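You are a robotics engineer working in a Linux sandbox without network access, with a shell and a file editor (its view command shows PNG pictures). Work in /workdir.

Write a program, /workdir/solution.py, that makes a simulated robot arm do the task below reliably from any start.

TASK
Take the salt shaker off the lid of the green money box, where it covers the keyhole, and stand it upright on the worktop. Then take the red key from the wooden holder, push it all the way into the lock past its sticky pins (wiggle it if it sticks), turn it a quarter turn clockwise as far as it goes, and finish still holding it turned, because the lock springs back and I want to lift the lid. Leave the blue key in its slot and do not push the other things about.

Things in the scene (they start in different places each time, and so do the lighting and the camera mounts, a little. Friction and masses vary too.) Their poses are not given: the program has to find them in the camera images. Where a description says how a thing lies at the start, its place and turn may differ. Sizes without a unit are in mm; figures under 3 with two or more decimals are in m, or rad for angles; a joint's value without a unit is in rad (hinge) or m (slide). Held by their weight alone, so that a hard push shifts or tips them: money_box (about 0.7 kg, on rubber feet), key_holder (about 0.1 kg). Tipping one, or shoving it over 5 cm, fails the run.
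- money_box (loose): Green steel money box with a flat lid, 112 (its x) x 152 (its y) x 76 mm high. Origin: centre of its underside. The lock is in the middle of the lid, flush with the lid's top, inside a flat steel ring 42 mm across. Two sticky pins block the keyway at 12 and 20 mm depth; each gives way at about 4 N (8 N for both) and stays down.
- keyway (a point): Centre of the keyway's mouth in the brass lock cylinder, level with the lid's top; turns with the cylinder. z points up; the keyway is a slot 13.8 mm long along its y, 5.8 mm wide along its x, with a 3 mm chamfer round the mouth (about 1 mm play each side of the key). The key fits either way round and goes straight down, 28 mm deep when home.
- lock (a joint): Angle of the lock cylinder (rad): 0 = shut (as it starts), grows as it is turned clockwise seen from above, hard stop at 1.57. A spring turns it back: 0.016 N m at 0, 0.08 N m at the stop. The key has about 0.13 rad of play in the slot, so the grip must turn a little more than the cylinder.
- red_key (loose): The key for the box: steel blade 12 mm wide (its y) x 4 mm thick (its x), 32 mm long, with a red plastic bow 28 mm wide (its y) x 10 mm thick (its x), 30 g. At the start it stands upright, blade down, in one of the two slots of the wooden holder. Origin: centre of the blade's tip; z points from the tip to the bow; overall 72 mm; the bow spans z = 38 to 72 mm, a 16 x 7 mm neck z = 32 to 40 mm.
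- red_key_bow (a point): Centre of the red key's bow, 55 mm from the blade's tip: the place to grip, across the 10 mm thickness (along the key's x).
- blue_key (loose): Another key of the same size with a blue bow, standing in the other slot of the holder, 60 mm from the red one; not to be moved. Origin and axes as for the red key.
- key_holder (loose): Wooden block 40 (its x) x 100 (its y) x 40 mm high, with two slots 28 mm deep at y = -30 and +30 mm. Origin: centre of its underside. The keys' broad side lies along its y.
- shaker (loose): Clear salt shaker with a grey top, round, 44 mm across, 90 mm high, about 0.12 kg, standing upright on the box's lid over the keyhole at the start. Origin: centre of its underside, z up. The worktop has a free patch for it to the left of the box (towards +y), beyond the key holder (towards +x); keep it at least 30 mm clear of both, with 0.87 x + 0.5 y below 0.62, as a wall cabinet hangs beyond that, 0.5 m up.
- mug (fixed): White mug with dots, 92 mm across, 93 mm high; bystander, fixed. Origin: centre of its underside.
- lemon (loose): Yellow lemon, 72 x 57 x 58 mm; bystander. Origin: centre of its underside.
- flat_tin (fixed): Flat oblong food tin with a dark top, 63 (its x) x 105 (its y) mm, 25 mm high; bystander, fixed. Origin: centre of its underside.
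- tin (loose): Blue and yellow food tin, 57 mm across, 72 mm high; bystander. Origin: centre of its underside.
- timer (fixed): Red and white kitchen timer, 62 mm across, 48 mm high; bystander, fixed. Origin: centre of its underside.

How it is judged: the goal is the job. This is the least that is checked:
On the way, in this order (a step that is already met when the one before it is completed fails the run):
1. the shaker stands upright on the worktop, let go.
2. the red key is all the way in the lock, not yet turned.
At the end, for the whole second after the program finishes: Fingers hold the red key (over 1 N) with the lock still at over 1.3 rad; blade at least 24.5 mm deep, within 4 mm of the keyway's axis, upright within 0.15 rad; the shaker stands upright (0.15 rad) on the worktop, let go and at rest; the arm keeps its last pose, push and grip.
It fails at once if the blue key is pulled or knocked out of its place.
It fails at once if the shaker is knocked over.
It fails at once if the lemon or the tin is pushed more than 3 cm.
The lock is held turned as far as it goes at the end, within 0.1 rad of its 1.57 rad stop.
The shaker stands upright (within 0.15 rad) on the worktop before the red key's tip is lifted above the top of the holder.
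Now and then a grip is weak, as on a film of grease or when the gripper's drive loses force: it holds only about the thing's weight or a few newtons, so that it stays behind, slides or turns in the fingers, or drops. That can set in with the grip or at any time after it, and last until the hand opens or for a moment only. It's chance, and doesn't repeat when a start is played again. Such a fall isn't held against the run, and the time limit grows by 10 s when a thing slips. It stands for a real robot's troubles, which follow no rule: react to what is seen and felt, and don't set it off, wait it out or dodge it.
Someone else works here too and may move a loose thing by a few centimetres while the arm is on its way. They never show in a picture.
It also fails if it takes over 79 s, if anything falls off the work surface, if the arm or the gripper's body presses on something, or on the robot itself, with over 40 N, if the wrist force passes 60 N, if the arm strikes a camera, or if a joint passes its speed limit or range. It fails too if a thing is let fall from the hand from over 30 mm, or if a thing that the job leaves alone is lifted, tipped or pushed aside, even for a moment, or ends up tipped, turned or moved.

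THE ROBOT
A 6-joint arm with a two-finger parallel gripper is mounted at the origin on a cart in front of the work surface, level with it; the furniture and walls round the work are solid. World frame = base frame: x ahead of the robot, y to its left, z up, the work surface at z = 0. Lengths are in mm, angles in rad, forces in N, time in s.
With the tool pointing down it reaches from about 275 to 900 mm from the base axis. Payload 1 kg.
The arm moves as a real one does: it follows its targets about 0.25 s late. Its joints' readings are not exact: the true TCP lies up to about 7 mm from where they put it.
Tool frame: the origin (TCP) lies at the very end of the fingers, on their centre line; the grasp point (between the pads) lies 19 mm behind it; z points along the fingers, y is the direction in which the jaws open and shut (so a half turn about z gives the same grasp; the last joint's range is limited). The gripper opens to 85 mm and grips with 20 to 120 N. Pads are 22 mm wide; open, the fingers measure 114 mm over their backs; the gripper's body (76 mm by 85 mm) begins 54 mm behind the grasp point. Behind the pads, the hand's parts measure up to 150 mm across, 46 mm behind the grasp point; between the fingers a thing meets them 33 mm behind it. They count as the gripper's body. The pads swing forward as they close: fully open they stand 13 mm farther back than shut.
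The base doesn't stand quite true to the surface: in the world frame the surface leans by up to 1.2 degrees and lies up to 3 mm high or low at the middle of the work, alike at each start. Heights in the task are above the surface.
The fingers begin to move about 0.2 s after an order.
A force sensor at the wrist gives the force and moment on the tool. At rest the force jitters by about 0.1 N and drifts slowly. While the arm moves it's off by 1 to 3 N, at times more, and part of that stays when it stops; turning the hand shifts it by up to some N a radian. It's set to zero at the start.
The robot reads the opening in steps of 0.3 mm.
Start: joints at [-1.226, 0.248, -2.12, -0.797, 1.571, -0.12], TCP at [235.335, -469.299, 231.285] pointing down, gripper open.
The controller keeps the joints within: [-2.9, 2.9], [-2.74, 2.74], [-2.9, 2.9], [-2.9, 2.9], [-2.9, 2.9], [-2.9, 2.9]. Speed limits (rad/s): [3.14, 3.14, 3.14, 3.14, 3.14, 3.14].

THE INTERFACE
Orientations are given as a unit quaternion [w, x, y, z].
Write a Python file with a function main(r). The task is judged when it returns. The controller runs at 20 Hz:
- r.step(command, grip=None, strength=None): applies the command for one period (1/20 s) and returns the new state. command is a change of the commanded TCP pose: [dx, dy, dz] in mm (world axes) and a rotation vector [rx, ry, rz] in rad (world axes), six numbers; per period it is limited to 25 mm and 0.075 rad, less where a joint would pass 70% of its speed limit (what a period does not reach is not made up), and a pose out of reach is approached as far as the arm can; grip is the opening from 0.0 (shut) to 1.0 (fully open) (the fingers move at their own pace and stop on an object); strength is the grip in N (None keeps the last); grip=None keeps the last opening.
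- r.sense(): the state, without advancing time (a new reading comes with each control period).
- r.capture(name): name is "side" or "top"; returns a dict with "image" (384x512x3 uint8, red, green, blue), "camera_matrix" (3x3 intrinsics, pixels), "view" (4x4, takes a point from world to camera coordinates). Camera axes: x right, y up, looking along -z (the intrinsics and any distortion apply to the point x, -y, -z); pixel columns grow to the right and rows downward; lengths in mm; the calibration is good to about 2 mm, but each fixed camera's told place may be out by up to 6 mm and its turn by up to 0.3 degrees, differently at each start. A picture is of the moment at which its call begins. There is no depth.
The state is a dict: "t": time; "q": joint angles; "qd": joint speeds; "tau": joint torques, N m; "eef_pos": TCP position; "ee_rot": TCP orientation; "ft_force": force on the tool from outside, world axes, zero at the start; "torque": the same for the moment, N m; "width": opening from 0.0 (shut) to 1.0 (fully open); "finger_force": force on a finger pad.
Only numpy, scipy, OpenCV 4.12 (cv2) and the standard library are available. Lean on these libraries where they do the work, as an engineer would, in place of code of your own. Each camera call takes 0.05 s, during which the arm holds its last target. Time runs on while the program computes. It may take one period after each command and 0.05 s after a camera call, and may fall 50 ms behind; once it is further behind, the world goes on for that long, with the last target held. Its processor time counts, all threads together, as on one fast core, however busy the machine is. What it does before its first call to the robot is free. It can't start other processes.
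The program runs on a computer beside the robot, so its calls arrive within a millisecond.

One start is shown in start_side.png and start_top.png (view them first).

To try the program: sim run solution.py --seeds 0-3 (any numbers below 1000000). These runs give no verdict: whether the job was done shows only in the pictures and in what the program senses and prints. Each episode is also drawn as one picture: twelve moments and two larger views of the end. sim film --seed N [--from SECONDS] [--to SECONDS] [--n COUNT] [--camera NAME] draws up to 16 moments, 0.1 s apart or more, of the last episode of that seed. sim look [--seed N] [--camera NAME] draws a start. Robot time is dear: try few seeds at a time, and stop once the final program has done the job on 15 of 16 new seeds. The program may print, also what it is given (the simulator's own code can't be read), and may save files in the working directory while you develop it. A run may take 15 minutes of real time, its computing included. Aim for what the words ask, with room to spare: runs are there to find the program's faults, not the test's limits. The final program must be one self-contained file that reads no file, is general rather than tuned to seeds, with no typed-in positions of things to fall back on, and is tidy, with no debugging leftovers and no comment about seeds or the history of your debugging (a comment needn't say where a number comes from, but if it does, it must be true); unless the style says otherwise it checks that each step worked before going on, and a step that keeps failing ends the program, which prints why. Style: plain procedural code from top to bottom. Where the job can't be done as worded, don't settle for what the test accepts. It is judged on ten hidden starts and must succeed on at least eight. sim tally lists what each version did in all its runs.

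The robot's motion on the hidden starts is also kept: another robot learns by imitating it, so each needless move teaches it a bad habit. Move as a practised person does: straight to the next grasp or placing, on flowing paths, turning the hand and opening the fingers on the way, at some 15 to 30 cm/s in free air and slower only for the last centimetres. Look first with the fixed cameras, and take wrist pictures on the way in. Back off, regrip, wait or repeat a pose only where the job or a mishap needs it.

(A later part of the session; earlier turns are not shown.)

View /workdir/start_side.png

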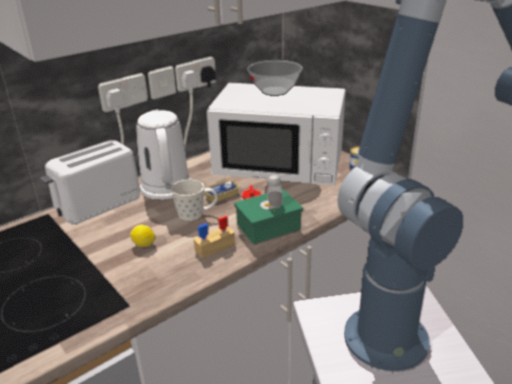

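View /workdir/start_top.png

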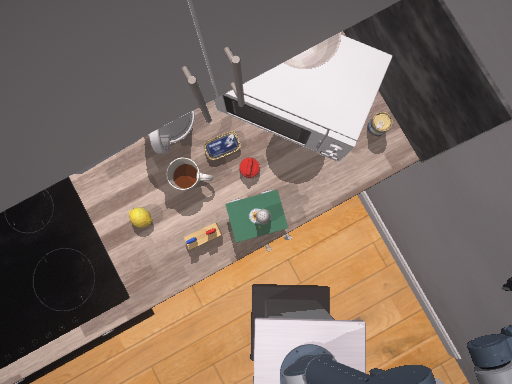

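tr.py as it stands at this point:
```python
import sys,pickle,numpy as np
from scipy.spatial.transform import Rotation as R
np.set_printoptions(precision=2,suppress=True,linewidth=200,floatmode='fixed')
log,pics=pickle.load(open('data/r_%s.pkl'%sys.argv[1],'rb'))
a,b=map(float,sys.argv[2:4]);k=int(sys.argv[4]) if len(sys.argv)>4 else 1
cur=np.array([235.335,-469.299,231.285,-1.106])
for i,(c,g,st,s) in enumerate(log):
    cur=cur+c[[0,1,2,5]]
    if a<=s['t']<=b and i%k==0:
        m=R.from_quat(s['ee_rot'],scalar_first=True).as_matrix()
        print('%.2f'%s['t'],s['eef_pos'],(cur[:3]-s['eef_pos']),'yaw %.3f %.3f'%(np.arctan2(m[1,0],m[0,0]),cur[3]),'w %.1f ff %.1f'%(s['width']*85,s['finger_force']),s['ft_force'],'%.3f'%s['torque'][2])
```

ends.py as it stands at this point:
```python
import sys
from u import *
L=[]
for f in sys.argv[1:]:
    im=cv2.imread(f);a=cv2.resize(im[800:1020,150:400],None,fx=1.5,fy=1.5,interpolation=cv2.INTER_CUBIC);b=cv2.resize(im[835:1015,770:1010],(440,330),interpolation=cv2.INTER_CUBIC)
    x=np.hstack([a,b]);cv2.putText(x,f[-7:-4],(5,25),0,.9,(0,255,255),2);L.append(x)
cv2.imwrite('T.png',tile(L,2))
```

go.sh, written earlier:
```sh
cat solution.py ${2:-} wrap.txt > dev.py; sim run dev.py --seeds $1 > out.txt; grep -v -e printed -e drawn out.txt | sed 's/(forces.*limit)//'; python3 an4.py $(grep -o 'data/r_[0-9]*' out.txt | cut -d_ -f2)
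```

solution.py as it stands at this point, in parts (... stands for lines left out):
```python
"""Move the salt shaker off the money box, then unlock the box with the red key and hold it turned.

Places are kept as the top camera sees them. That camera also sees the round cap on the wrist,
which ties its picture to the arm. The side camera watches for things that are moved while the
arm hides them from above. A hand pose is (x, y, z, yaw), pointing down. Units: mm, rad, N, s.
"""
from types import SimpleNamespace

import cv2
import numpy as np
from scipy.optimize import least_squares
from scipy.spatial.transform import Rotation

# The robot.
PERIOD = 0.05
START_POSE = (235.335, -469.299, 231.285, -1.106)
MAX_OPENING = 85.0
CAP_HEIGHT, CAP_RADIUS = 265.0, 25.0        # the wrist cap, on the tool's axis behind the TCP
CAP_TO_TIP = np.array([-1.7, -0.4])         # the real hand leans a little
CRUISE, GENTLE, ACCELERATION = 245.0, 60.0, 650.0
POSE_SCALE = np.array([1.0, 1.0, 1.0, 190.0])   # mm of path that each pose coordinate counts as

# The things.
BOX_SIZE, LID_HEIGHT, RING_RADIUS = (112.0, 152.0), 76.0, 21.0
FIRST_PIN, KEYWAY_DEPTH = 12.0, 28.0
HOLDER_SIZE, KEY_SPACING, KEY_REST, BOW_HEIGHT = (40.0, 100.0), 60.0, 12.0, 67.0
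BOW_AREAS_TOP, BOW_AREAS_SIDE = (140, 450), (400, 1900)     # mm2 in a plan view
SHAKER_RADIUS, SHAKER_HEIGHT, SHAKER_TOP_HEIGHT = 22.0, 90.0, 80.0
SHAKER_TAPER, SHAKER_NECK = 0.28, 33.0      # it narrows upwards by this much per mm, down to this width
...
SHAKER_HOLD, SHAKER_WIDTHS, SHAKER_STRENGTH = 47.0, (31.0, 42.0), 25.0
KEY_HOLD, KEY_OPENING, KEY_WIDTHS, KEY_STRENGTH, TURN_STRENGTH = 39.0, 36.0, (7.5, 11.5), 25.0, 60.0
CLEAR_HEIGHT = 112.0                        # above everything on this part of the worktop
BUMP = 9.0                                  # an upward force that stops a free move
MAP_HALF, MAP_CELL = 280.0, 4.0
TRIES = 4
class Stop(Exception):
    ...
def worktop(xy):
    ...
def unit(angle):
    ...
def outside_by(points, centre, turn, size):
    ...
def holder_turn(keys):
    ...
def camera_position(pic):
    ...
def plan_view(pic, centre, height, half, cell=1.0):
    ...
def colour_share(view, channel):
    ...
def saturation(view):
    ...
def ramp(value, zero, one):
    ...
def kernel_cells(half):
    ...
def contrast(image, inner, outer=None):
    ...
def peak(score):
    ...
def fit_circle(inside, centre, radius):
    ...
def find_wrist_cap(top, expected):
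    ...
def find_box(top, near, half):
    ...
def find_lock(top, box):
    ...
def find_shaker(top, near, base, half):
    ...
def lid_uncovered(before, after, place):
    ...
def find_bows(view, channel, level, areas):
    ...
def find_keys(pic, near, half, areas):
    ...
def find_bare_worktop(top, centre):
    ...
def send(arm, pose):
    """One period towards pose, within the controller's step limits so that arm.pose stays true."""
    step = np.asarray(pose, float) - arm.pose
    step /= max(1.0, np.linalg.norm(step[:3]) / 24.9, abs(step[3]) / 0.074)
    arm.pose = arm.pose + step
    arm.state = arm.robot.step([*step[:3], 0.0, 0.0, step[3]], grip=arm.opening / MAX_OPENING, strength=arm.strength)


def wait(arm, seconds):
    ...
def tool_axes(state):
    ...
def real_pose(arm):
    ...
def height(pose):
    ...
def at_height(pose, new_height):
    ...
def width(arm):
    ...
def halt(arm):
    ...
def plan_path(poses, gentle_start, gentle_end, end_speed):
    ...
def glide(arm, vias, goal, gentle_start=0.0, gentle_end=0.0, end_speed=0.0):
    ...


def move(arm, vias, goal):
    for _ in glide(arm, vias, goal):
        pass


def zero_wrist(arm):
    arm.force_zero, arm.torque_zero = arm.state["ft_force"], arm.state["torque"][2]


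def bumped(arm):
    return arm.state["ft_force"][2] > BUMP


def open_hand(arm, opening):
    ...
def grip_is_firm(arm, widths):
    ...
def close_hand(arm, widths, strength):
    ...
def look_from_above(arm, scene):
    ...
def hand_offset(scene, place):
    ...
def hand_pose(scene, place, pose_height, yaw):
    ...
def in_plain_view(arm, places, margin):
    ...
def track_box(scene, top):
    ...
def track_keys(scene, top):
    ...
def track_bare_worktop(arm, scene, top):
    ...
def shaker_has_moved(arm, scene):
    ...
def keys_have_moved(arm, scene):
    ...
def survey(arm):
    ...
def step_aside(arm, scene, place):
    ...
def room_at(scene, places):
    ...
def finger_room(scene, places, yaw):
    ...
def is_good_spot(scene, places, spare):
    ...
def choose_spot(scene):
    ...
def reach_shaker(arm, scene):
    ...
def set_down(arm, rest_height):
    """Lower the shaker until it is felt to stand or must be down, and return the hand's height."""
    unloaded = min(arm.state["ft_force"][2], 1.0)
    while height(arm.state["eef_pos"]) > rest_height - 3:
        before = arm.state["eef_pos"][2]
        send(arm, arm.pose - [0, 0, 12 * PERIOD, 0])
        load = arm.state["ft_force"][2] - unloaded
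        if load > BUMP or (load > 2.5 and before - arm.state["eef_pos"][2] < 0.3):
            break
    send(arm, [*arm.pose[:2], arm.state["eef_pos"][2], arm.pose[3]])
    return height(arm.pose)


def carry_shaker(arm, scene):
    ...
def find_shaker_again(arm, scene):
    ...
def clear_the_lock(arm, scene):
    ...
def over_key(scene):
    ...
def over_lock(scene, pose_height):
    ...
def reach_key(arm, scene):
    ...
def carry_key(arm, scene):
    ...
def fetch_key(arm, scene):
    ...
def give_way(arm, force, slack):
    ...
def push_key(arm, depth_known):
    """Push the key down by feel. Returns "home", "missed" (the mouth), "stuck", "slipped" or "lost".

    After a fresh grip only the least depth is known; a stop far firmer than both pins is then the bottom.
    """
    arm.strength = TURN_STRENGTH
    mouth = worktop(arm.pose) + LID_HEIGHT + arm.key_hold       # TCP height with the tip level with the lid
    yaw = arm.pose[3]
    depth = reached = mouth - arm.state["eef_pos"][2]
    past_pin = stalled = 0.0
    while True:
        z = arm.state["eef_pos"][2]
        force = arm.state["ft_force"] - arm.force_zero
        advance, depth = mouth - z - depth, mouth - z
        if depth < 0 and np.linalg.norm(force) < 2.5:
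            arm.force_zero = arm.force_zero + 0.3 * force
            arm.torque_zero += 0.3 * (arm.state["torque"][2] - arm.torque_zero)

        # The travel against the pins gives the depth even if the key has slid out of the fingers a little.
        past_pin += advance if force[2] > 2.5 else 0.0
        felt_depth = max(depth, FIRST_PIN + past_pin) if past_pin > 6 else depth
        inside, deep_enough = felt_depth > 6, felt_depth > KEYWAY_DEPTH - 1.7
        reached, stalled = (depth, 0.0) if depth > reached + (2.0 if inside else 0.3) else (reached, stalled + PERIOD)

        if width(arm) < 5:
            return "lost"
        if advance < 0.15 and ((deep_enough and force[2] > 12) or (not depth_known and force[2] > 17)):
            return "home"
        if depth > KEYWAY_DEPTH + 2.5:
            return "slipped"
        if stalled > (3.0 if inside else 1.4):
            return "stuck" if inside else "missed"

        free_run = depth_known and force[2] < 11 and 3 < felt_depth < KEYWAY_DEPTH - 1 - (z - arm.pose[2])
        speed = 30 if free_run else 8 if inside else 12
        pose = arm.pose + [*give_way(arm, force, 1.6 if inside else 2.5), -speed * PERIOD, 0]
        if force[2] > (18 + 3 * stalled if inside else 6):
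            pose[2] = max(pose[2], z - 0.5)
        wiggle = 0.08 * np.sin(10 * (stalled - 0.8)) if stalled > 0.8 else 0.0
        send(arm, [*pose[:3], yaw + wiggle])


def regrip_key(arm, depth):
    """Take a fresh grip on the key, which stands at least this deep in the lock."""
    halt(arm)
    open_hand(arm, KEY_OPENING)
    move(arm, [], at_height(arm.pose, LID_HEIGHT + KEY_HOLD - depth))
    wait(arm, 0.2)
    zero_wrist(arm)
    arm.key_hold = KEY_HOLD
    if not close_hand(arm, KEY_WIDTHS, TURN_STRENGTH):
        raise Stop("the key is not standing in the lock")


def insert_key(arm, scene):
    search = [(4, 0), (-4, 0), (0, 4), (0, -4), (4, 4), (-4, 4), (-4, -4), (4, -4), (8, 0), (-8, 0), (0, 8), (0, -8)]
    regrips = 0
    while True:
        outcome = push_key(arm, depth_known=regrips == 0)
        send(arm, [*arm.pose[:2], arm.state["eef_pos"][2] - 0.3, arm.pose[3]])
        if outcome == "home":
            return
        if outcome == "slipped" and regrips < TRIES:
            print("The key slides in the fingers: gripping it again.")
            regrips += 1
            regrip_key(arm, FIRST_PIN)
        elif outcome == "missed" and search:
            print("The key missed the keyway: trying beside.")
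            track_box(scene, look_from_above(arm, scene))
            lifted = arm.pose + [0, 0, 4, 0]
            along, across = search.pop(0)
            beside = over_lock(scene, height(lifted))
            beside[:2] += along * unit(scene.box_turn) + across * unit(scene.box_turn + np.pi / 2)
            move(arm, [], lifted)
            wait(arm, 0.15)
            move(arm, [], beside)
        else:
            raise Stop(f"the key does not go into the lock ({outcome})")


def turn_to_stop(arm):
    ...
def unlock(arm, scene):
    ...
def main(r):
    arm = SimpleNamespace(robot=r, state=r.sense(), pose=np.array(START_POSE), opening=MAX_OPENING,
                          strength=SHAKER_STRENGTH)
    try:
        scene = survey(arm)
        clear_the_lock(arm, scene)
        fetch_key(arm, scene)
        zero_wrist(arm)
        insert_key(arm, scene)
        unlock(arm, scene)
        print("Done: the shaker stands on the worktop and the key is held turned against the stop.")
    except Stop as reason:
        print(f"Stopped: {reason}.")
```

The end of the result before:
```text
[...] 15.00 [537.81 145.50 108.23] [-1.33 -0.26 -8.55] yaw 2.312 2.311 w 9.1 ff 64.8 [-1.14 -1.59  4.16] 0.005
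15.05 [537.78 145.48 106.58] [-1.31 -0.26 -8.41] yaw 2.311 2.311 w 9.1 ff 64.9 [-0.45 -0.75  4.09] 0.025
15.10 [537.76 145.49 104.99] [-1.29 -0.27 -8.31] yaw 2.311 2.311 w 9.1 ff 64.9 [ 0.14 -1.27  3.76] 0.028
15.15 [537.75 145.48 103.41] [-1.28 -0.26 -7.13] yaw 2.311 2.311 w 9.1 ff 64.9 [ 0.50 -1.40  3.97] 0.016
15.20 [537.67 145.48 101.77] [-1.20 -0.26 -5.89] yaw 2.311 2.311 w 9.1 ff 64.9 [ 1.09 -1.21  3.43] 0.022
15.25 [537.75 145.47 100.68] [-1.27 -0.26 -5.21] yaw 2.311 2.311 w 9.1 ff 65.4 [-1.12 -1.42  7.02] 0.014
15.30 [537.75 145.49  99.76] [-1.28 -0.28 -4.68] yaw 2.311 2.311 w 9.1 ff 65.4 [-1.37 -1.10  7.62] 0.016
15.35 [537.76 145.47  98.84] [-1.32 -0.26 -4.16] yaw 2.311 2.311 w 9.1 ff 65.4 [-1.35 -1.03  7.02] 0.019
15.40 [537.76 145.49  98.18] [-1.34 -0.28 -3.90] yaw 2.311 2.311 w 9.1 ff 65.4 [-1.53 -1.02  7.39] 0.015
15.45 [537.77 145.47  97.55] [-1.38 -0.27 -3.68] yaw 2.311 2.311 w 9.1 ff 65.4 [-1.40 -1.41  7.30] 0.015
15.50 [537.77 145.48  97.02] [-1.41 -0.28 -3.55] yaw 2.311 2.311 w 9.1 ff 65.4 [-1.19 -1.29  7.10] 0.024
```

```bash
cd /workdir; python3 - <<'E'
s=open('solution.py').read()
def rep(a,b):
    global s
    assert s.count(a)==1,(s.count(a),a)
    s=s.replace(a,b)
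rep("np.array([-1.7, -0.4]) ","np.array([-1.1, 0.1])  ")
rep("from types import SimpleNamespace\n","from collections import deque\nfrom types import SimpleNamespace\n")
rep("""grip=arm.opening / MAX_OPENING, strength=arm.strength)
""","""grip=arm.opening / MAX_OPENING, strength=arm.strength)
    arm.recent.append(arm.state)
""")
rep("""    arm.force_zero, arm.torque_zero = arm.state["ft_force"], arm.state["torque"][2]
""",'''    """Take the last readings as the unloaded ones; a single reading is too noisy while the arm moves."""
    arm.force_zero = np.median([state["ft_force"] for state in arm.recent], axis=0)
    arm.torque_zero = np.median([state["torque"][2] for state in arm.recent])
''')
rep("""strength=SHAKER_STRENGTH)
    try""","""strength=SHAKER_STRENGTH, recent=deque(maxlen=7))
    try""")
rep("""    unloaded = min(arm.state["ft_force"][2], 1.0)
""","""    zero_wrist(arm)
    unloaded = min(arm.force_zero[2], 1.0)
""")
rep("""        if stalled > (3.0 if inside else 1.4):
            return "stuck" if inside else "missed"
""","""        if stalled > (3.0 if inside else 2.0):
            return "stuck" if depth > 6 else "missed"
""")
rep("""            pose[2] = max(pose[2], z - 0.5)
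        wiggle = 0.08 * np.sin(10 * (stalled - 0.8)) if stalled > 0.8 else 0.0
""","""            pose[2] = max(pose[2], z - 0.5 if inside else z + 0.8)      # easing off lets it slide down the chamfer
        wiggle = 0.08 * np.sin(10 * (stalled - 1.0)) if stalled > 1.0 else 0.0
""")
rep("""            move(arm, [], beside)
        else:""","""            move(arm, [], beside)
            zero_wrist(arm)
        else:""")
open('solution.py','w').write(s)
f=open('faults.txt').read()
f=f.replace("    if 'key_long'","    for n in FAULTS:\n        if n.startswith('off'): g['over_lock'] = lambda sc, h, o=eval(n[3:]): ol(sc, h) + [*(o[0]*unit(sc.box_turn)+o[1]*unit(sc.box_turn+np.pi/2)), 0, 0]\n    if 'key_long'")
open('faults.txt','w').write(f)
E
echo "off0.7,0" > faults.cfg; bash go.sh 307 faults.txt; python3 tr.py 7970 13 15.5 2; echo "off-3,2.5" > faults.cfg; bash go.sh 19 faults.txt;  python3 tr.py 2542 13.5 17 3
```

```text
seed 307: ran (19.85 s)
  peaks : {'wrist_N': 19.63, 'joint_speed': 0.4}
    Done: the shaker stands on the worktop and the key is held turned against the stop.
    LOG data/r_7970
1 run
7970 box (array([-0.14,  0.16]), np.float64(-0.003)) blue [0.35 0.27] shift [-1.85 -1.57] F [-0.85 -0.33  0.03] mouthF 9.5 depth 27.0 turn 1.852 Mz 0.24 ff 65 t 18.4
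13.05 [539.60 147.19 122.86] [-0.29 -0.34 -3.40] yaw 2.311 2.311 w 9.1 ff 64.0 [ 0.02 -0.78 -0.47] 0.014
13.15 [539.52 147.08 121.42] [-0.21 -0.23 -3.16] yaw 2.311 2.311 w 9.1 ff 64.0 [-0.09 -0.47 -0.39] 0.011
13.25 [539.50 146.70 120.19] [-0.19  0.15 -3.13] yaw 2.311 2.311 w 9.1 ff 64.5 [-1.19 -1.45  1.58] 0.016
13.35 [539.67 146.10 119.32] [-0.45  0.72 -3.46] yaw 2.310 2.311 w 9.1 ff 65.1 [-3.90 -2.86  5.74] 0.008
13.45 [539.79 145.48 118.53] [-0.84  1.19  1.16] yaw 2.310 2.311 w 9.1 ff 65.7 [-5.83 -4.27  9.53] 0.003
13.55 [539.76 145.43 118.53] [-1.15  1.02  0.82] yaw 2.310 2.311 w 9.1 ff 65.6 [-5.40 -4.13  8.42] 0.013
13.65 [539.72 145.40 118.53] [-1.43  0.84  0.80] yaw 2.310 2.311 w 9.1 ff 65.5 [-4.81 -3.89  8.46] 0.004
13.75 [539.61 145.33 118.47] [-1.60  0.74  0.85] yaw 2.310 2.311 w 9.1 ff 65.6 [-4.16 -3.76  8.58] 0.009
13.85 [539.43 145.24 118.46] [-1.64  0.66  0.82] yaw 2.310 2.311 w 9.1 ff 65.4 [-2.73 -3.31  7.16] 0.007
13.95 [539.20 145.18 118.41] [-1.53  0.58  0.82] yaw 2.310 2.311 w 9.1 ff 65.3 [-1.98 -2.92  6.01] 0.005
14.05 [538.94 145.16 118.31] [-1.35  0.49  0.86] yaw 2.310 2.311 w 9.1 ff 65.1 [-1.49 -2.47  5.31] 0.002
14.15 [537.13 145.78 116.64] [ 0.43 -0.23  1.33] yaw 2.311 2.311 w 9.1 ff 64.2 [-0.18 -0.33 -1.51] 0.023
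14.25 [537.41 145.72 117.18] [ 0.14 -0.17 -2.21] yaw 2.311 2.311 w 9.1 ff 64.2 [ 0.01 -0.58  0.04] 0.018
14.35 [537.30 145.56 117.06] [ 0.26 -0.01 -5.09] yaw 2.311 2.311 w 9.1 ff 64.2 [-0.05 -0.86 -0.66] 0.015
14.45 [537.83 145.40 116.58] [-0.30  0.15 -7.61] yaw 2.311 2.311 w 9.1 ff 64.2 [-1.04 -1.60 -0.02] 0.017
14.55 [537.66 145.56 113.61] [-0.15 -0.02 -7.65] yaw 2.311 2.311 w 9.1 ff 64.2 [-1.18 -0.55 -0.04] 0.006
14.65 [537.66 145.56 110.41] [-0.18 -0.03 -7.44] yaw 2.311 2.311 w 9.1 ff 64.2 [-0.77 -0.90 -0.53] 0.012
14.75 [538.11 145.27 107.99] [-0.70  0.25 -8.02] yaw 2.311 2.311 w 9.1 ff 64.9 [-3.42 -2.50  4.80] 0.001
14.85 [538.13 145.23 104.80] [-0.88  0.21 -7.83] yaw 2.311 2.311 w 9.1 ff 64.8 [-2.77 -2.40  4.12] 0.012
14.95 [538.11 145.21 101.66] [-1.00  0.16 -5.49] yaw 2.310 2.311 w 9.1 ff 64.9 [-1.74 -2.57  3.70] 0.010
15.05 [538.22 145.18  99.77] [-1.27  0.08 -4.41] yaw 2.311 2.311 w 9.1 ff 65.5 [-4.20 -2.80  8.61] 0.006
15.15 [538.20 145.17  98.29] [-1.50 -0.04 -3.72] yaw 2.311 2.311 w 9.1 ff 65.5 [-3.93 -3.33  8.50] 0.005
15.25 [538.18 145.17  97.25] [-1.69 -0.18 -3.48] yaw 2.311 2.311 w 9.1 ff 65.5 [-3.64 -3.13  8.10] 0.011
15.35 [538.16 145.14  96.43] [-1.67 -0.27 -3.47] yaw 2.311 2.311 w 9.1 ff 65.5 [-3.73 -2.63  7.98] 0.010
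15.45 [538.15 145.12  95.67] [-1.66 -0.34 -3.50] yaw 2.311 2.311 w 9.1 ff 65.6 [-3.50 -2.71  8.04] 0.007
seed 19: ran (19.05 s)
  peaks : {'wrist_N': 14.31, 'joint_speed': 0.4}
    Done: the shaker stands on the worktop and the key is held turned against the stop.
    LOG data/r_2542
1 run
2542 box (array([-1.27,  0.3 ]), np.float64(-0.003)) blue [ 0.03 -0.12] shift [ 1.13 -0.64] F [ 3.95 -0.45  0.9 ] mouthF 4.0 depth 27.3 turn 1.855 Mz 0.22 ff 66 t 17.6
13.60 [452.02 199.15 118.12] [-0.64 -0.04 -3.35] yaw 2.083 2.083 w 9.1 ff 64.2 [-0.12 -0.59  0.58] -0.013
13.75 [452.96 199.04 117.08] [-1.57  0.06 -4.11] yaw 2.083 2.083 w 9.1 ff 64.7 [ 0.19 -0.97  3.96] -0.014
13.90 [453.10 198.71 115.01] [-1.51  0.36 -5.64] yaw 2.083 2.083 w 9.1 ff 64.3 [ 3.68 -0.74  0.61] -0.000
14.05 [452.31 198.70 111.48] [-0.36  0.36 -6.61] yaw 2.083 2.083 w 9.1 ff 64.2 [ 3.74 -0.34  0.21] -0.009
14.20 [452.33 198.76 107.50] [-0.04  0.30 -7.13] yaw 2.083 2.083 w 9.1 ff 65.0 [ 1.63 -1.25  3.91] -0.007
14.35 [452.41 198.77 103.07] [ 0.02  0.21 -7.20] yaw 2.083 2.083 w 9.1 ff 65.0 [ 1.68 -2.09  4.62] -0.012
14.50 [452.66 198.80  98.86] [-0.13 -0.02 -5.29] yaw 2.083 2.083 w 9.1 ff 65.5 [-0.43 -2.44  8.58] -0.002
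14.65 [452.72 198.76  95.56] [-0.19 -0.16 -3.19] yaw 2.083 2.083 w 9.1 ff 65.5 [-0.41 -2.28  7.73] -0.005
14.80 [452.74 198.73  93.68] [-0.21 -0.31 -2.51] yaw 2.083 2.083 w 9.1 ff 65.5 [-0.54 -2.38  7.79] -0.007
14.95 [452.76 198.69  92.32] [-0.23 -0.45 -2.35] yaw 2.083 2.083 w 9.1 ff 65.5 [-0.32 -1.68  7.73] -0.004
15.10 [453.33 198.96  91.92] [-0.83 -0.81 -0.28] yaw 2.084 2.083 w 9.1 ff 66.3 [-1.98 -2.11 13.46] 0.001
15.25 [453.64 199.11  91.91] [-1.26 -1.11 -0.28] yaw 2.081 2.018 w 9.1 ff 66.4 [-1.82 -1.81 13.36] 0.001
15.40 [453.77 199.17  91.95] [-1.48 -1.29 -0.31] yaw 2.039 1.868 w 9.1 ff 66.2 [-0.68 -1.59 11.62] 0.005
15.55 [453.70 199.02  91.93] [-1.41 -1.20 -0.29] yaw 1.933 1.681 w 9.1 ff 66.2 [-1.12 -0.99 13.04] 0.023
15.70 [453.70 198.95  91.93] [-1.44 -1.22 -0.29] yaw 1.776 1.493 w 9.1 ff 66.2 [-0.55 -1.70 12.70] 0.038
15.85 [453.88 198.96  91.96] [-1.61 -1.33 -0.32] yaw 1.598 1.306 w 9.1 ff 65.9 [ 0.87 -0.20 11.23] 0.043
16.00 [454.07 198.92  92.00] [-1.73 -1.31 -0.36] yaw 1.414 1.118 w 9.1 ff 65.6 [ 2.78 -0.24  8.13] 0.054
16.15 [454.28 198.85  92.04] [-1.61 -1.21 -0.40] yaw 1.227 0.931 w 9.1 ff 65.3 [3.32 0.55 6.29] 0.060
16.30 [454.47 198.72  92.07] [-1.44 -1.06 -0.44] yaw 1.040 0.743 w 9.1 ff 65.1 [4.24 0.91 5.63] 0.076
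16.45 [454.65 198.54  92.10] [-1.18 -0.86 -0.47] yaw 0.853 0.556 w 9.1 ff 64.9 [5.84 0.17 5.07] 0.073
16.60 [454.68 198.34  92.11] [-0.62 -0.67 -0.47] yaw 0.666 0.400 w 9.1 ff 64.9 [6.43 0.62 4.89] 0.082
16.75 [454.87 198.17  92.10] [-0.25 -0.50 -0.47] yaw 0.501 0.318 w 9.1 ff 65.1 [ 5.06 -0.54  5.36] 0.081
16.90 [455.03 198.06  92.08] [-0.05 -0.39 -0.45] yaw 0.386 0.271 w 9.1 ff 65.3 [ 3.06 -0.81  6.02] 0.088
```

```bash
cd /workdir; awk 'length>120' solution.py; sim run solution.py --seeds 400-407 | sed 's/(forces.*limit)//' | grep -v -e printed -e drawn; python3 ends.py pics/film_*_40[0-7].png
```

View /workdir/T.png

```text
seed 400: ran (18.6 s)
  peaks : {'wrist_N': 18.71, 'joint_speed': 0.4}
    Done: the shaker stands on the worktop and the key is held turned against the stop.
seed 401: ran (18.7 s)
  peaks : {'wrist_N': 18.83, 'joint_speed': 0.4}
    Done: the shaker stands on the worktop and the key is held turned against the stop.
seed 402: ran (18.35 s)
  peaks : {'wrist_N': 18.15, 'joint_speed': 0.4}
    Done: the shaker stands on the worktop and the key is held turned against the stop.
seed 403: ran (18.25 s)
  peaks : {'wrist_N': 14.4, 'joint_speed': 0.4}
    Done: the shaker stands on the worktop and the key is held turned against the stop.
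seed 404: ran (19.1 s)
  peaks : {'wrist_N': 19.43, 'joint_speed': 0.4}
    Done: the shaker stands on the worktop and the key is held turned against the stop.
seed 405: ran (18.95 s)
  peaks : {'wrist_N': 16.28, 'joint_speed': 0.4}
    Done: the shaker stands on the worktop and the key is held turned against the stop.
seed 406: ran (20.72 s, 0.07 s of it while the program computed)
  peaks : {'wrist_N': 17.95, 'joint_speed': 0.4}
    Looking for the shaker again.
    Done: the shaker stands on the worktop and the key is held turned against the stop.
seed 407: ran (19.15 s)
  peaks : {'wrist_N': 18.84, 'joint_speed': 0.4}
    Done: the shaker stands on the worktop and the key is held turned against the stop.
8 run
```

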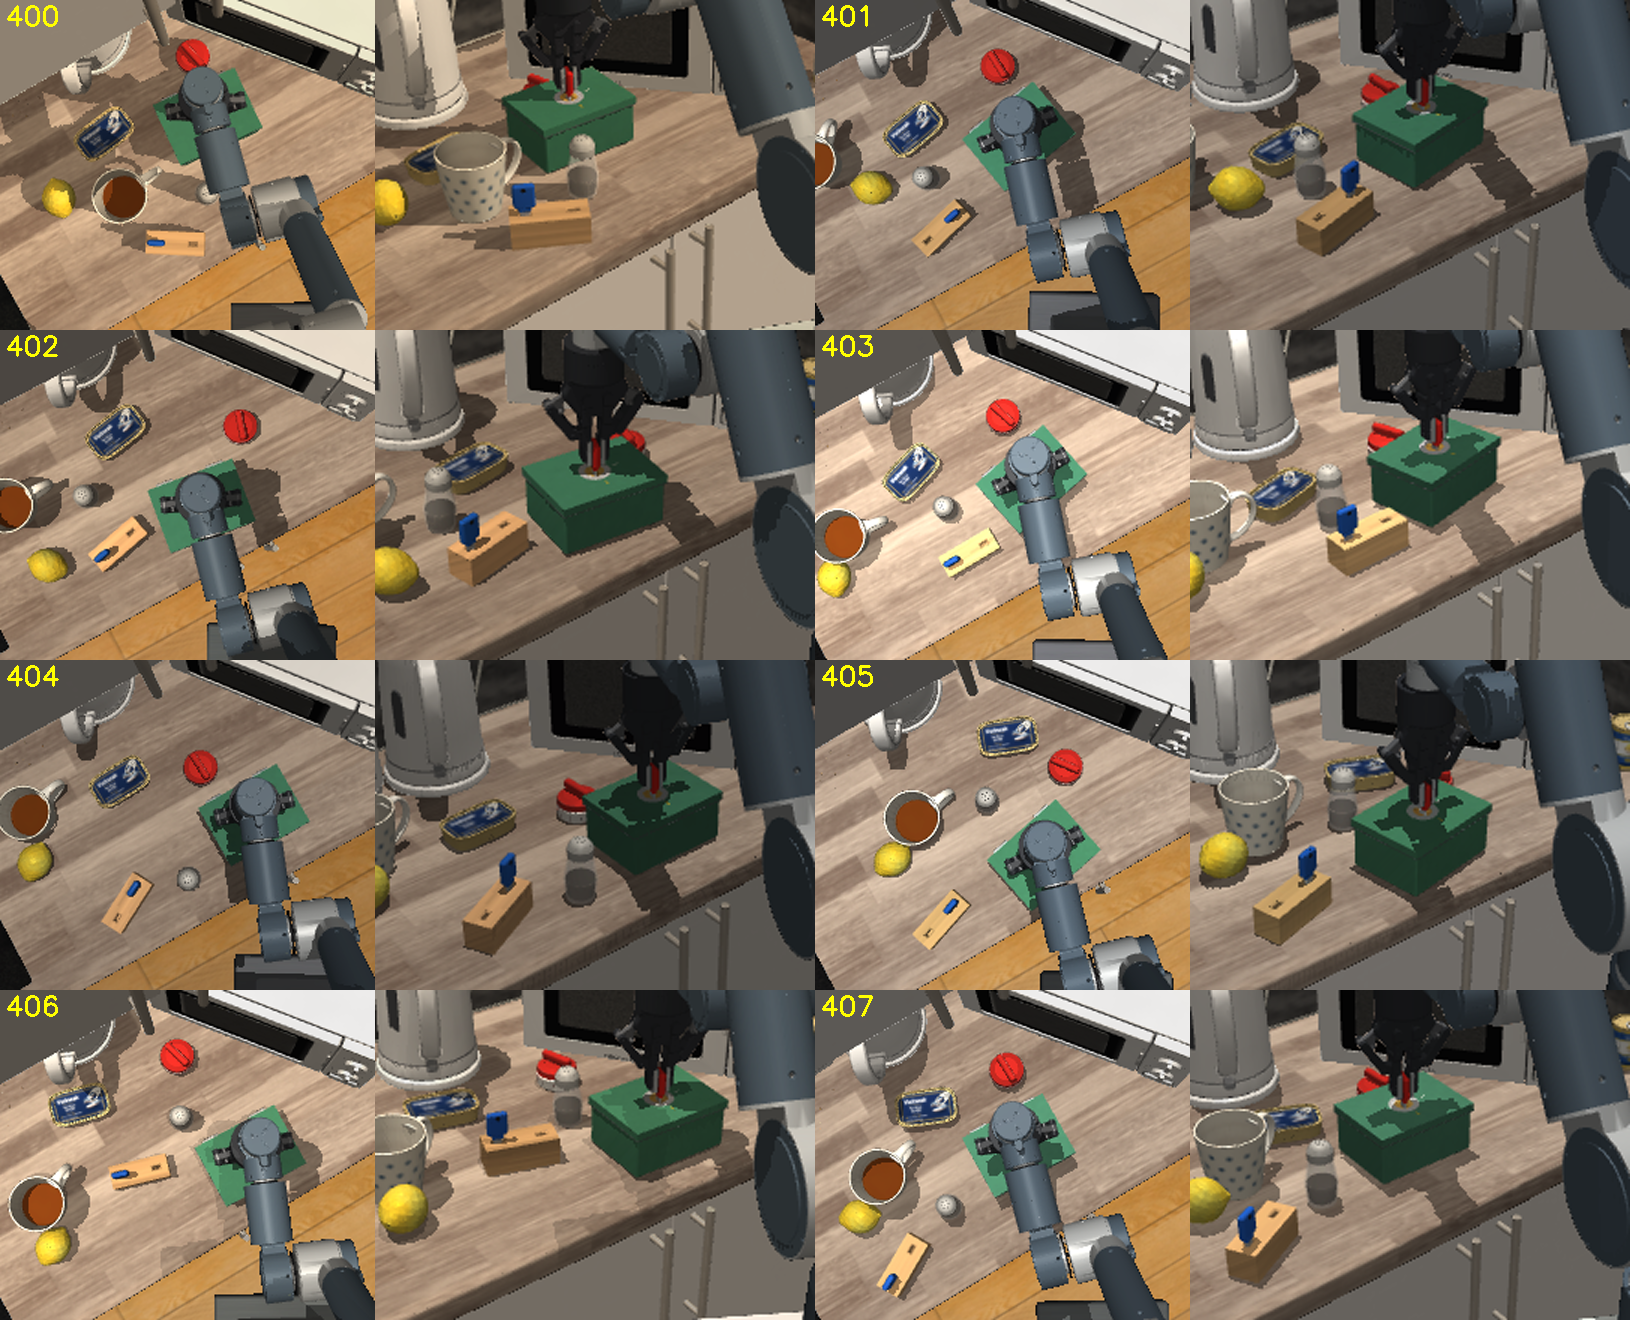

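```bash
cd /workdir; sim film --seed 406 --from 1 --to 11 --n 16 --camera top; sim run solution.py --seeds 408-415 | sed 's/(forces.*limit)//' | grep -v -e printed -e drawn; python3 ends.py pics/film_*_40[89].png pics/film_*_41[0-5].png; sim tally solution.py | tail -5; cp $(ls -t pics/part_*_406.png | head -1) S.png
```

View /workdir/T.png

View /workdir/S.png

```text
picture: /workdir/pics/part_1_406.png
seed 408: ran (19.95 s)
  peaks : {'wrist_N': 15.05, 'joint_speed': 0.4}
    The grip on the key is weak: gripping it again in the holder.
    Done: the shaker stands on the worktop and the key is held turned against the stop.
seed 409: ran (18.05 s)
  peaks : {'wrist_N': 16.45, 'joint_speed': 0.4}
    Done: the shaker stands on the worktop and the key is held turned against the stop.
seed 410: ran (18.5 s)
  peaks : {'wrist_N': 18.29, 'joint_speed': 0.4}
    Done: the shaker stands on the worktop and the key is held turned against the stop.
seed 411: ran (18.15 s)
  peaks : {'wrist_N': 18.38, 'joint_speed': 0.4}
    Done: the shaker stands on the worktop and the key is held turned against the stop.
seed 412: ran (18.55 s)
  peaks : {'wrist_N': 19.02, 'joint_speed': 0.4}
    Done: the shaker stands on the worktop and the key is held turned against the stop.
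seed 413: ran (18.65 s)
  peaks : {'wrist_N': 19.72, 'joint_speed': 0.4}
    Done: the shaker stands on the worktop and the key is held turned against the stop.
seed 414: ran (18.55 s)
  peaks : {'wrist_N': 17.74, 'joint_speed': 0.4}
    Done: the shaker stands on the worktop and the key is held turned against the stop.
seed 415: ran (18.6 s)
  peaks : {'wrist_N': 18.77, 'joint_speed': 0.4}
    Done: the shaker stands on the worktop and the key is held turned against the stop.
8 run
version 13, dev.py: 4 runs, on seeds 202-203,209,215; peak wrist force 20 N, highest fall 0 mm, largest shift of a thing to be left alone 3 mm
version 14, dev.py: 3 runs, on seeds 209,215,307; peak wrist force 20 N, highest fall 0 mm, largest shift of a thing to be left alone 3 mm
version 15, solution.py: 8 runs, on seeds 300-307; peak wrist force 37 N, highest fall 0 mm, largest shift of a thing to be left alone 3 mm
version 16, dev.py: 2 runs, on seeds 19,307; peak wrist force 20 N, highest fall 0 mm, largest shift of a thing to be left alone 0 mm
version 17, solution.py as it stands: 16 runs, on seeds 400-415; peak wrist force 20 N, highest fall 0 mm, largest shift of a thing to be left alone 5 mm
```

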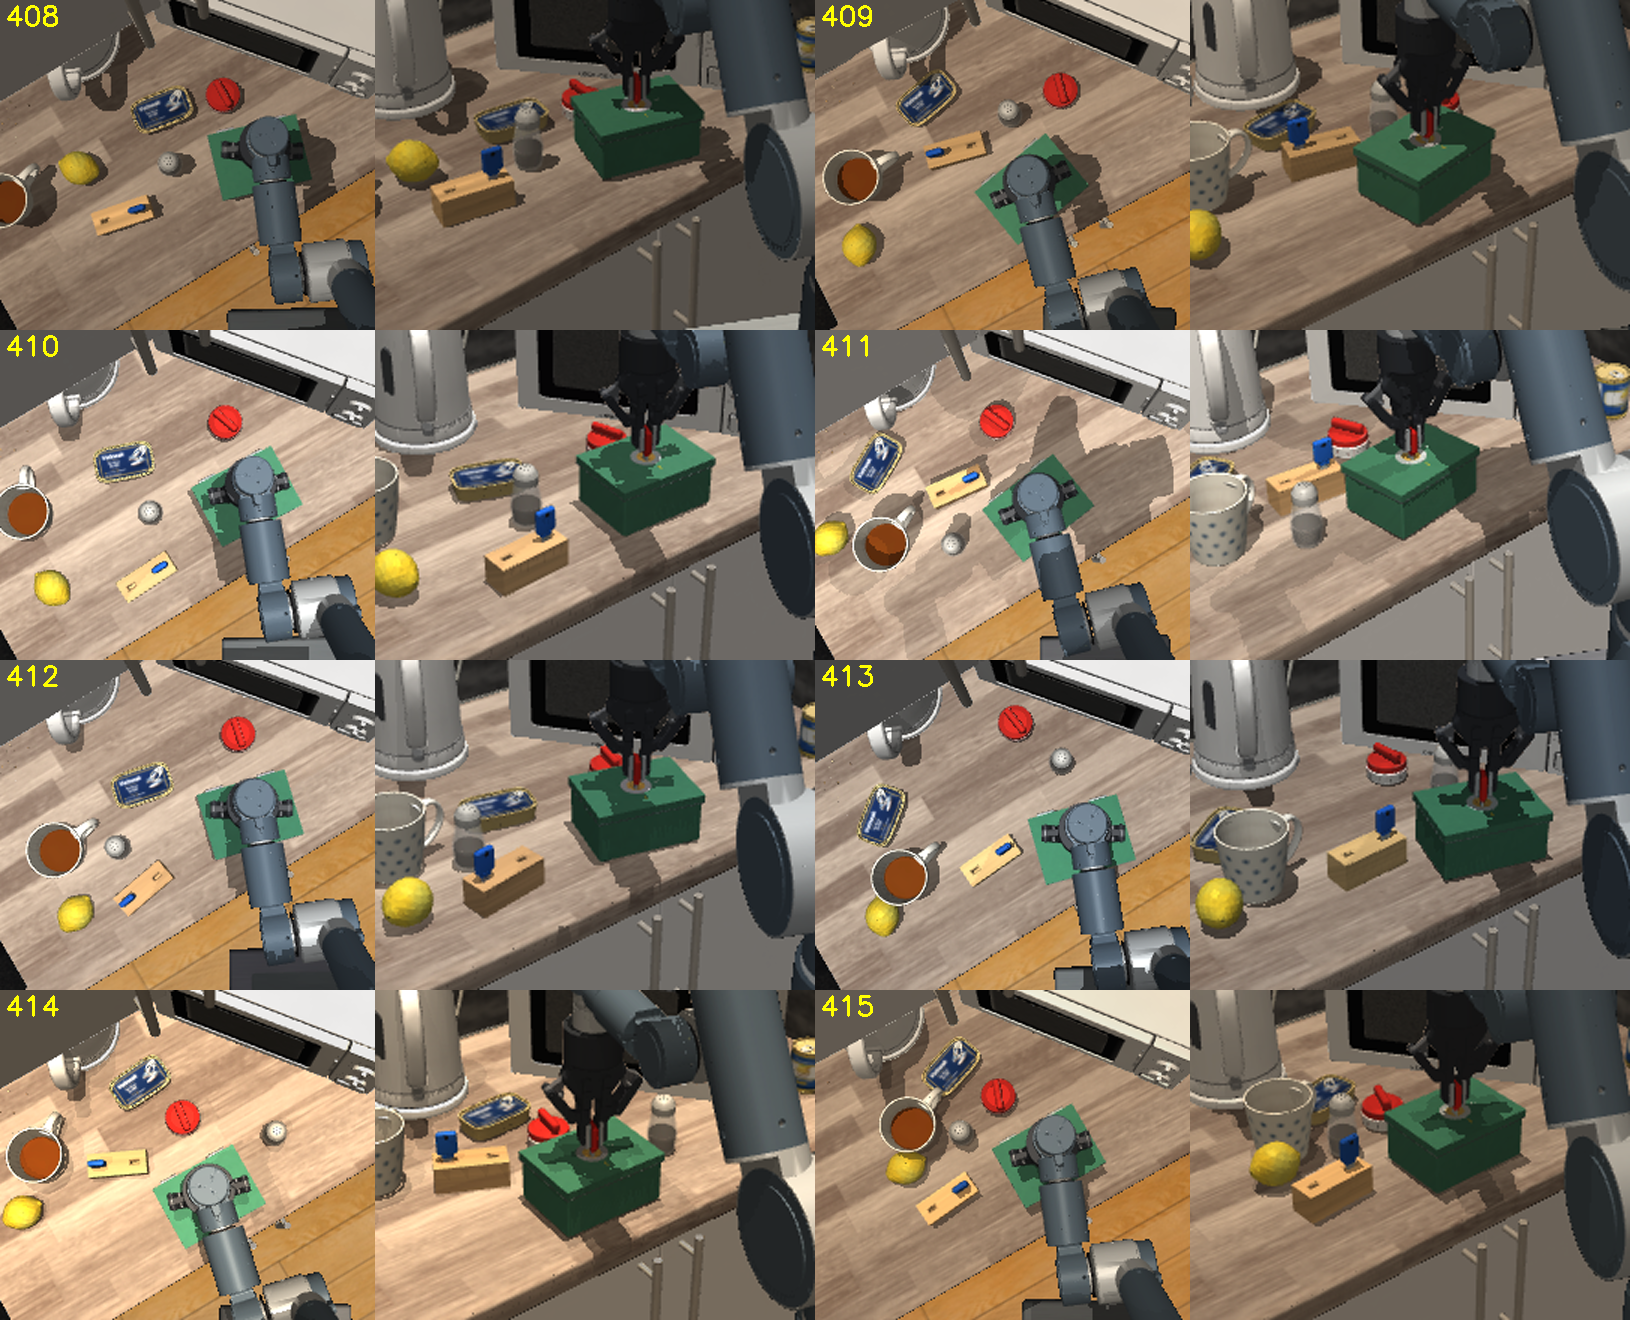

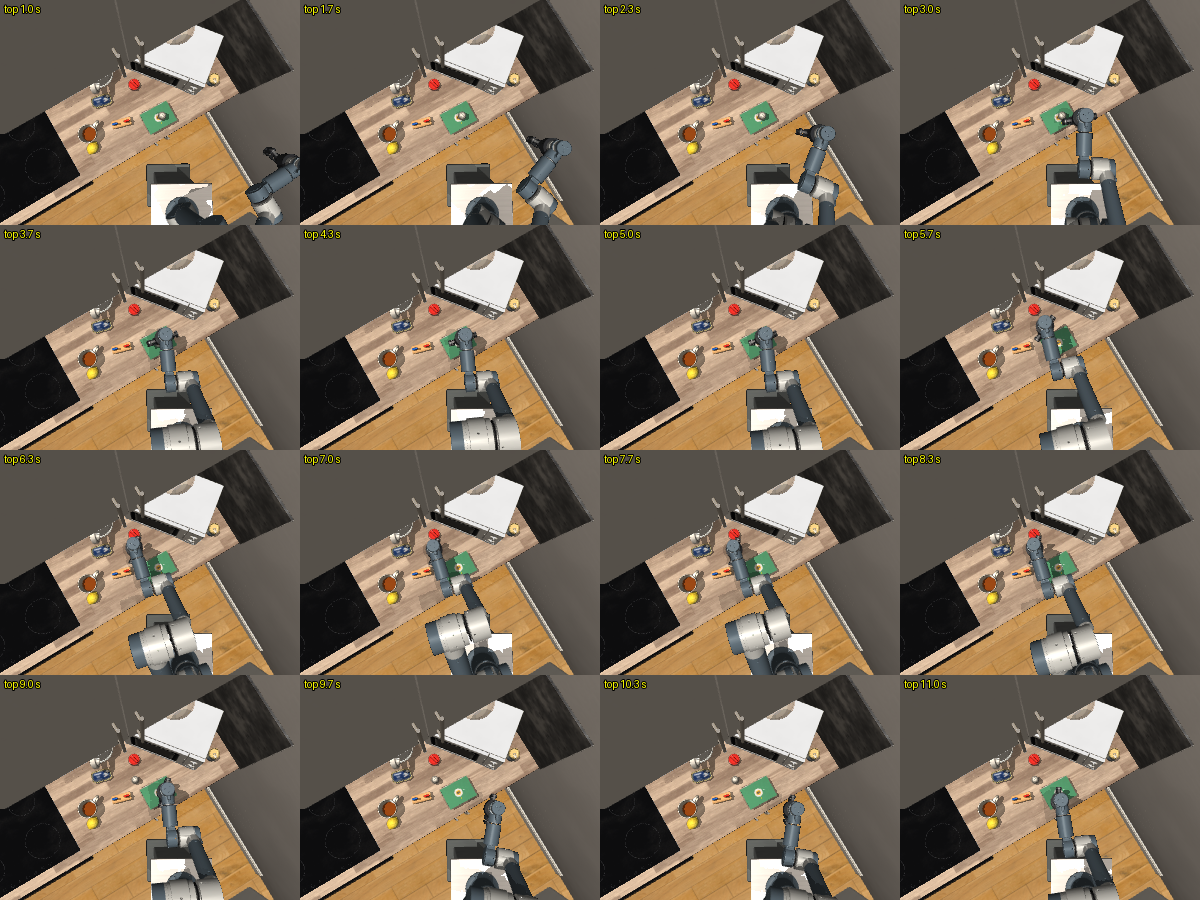

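```bash
cd /workdir && python3 -m py_compile solution.py && wc -l solution.py && grep -n "^import\|^from\|open(" solution.py; sim tally | tail -25
```

```text
811 solution.py
7:from collections import deque
8:from types import SimpleNamespace
10:import cv2
11:import numpy as np
12:from scipy.optimize import least_squares
13:from scipy.spatial.transform import Rotation
versions 1-5: 25 runs
version 6, ex3.py: 1 runs, on seeds 2; peak wrist force 45 N, highest fall 0 mm, largest shift of a thing to be left alone 0 mm
version 7, dev.py: 4 runs, on seeds 11-14; peak wrist force 28 N, highest fall 0 mm, largest shift of a thing to be left alone 4 mm
version 8, dev.py: 3 runs, on seeds 14-16; peak wrist force 28 N, highest fall 0 mm, largest shift of a thing to be left alone 5 mm
version 9, dev.py: 1 runs, on seeds 2; peak wrist force 24 N, highest fall 0 mm, largest shift of a thing to be left alone 3 mm
version 10, dev.py: 4 runs, on seeds 17-20; peak wrist force 21 N, highest fall 0 mm, largest shift of a thing to be left alone 3 mm
version 11, solution.py: 8 runs, on seeds 100-107; peak wrist force 20 N, highest fall 0 mm, largest shift of a thing to be left alone 4 mm
version 12, solution.py: 16 runs, on seeds 200-215; peak wrist force 21 N, highest fall 0 mm, largest shift of a thing to be left alone 4 mm
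version 13, dev.py: 4 runs, on seeds 202-203,209,215; peak wrist force 20 N, highest fall 0 mm, largest shift of a thing to be left alone 3 mm
version 14, dev.py: 3 runs, on seeds 209,215,307; peak wrist force 20 N, highest fall 0 mm, largest shift of a thing to be left alone 3 mm
version 15, solution.py: 8 runs, on seeds 300-307; peak wrist force 37 N, highest fall 0 mm, largest shift of a thing to be left alone 3 mm
version 16, dev.py: 2 runs, on seeds 19,307; peak wrist force 20 N, highest fall 0 mm, largest shift of a thing to be left alone 0 mm
version 17, solution.py as it stands: 16 runs, on seeds 400-415; peak wrist force 20 N, highest fall 0 mm, largest shift of a thing to be left alone 5 mm
```

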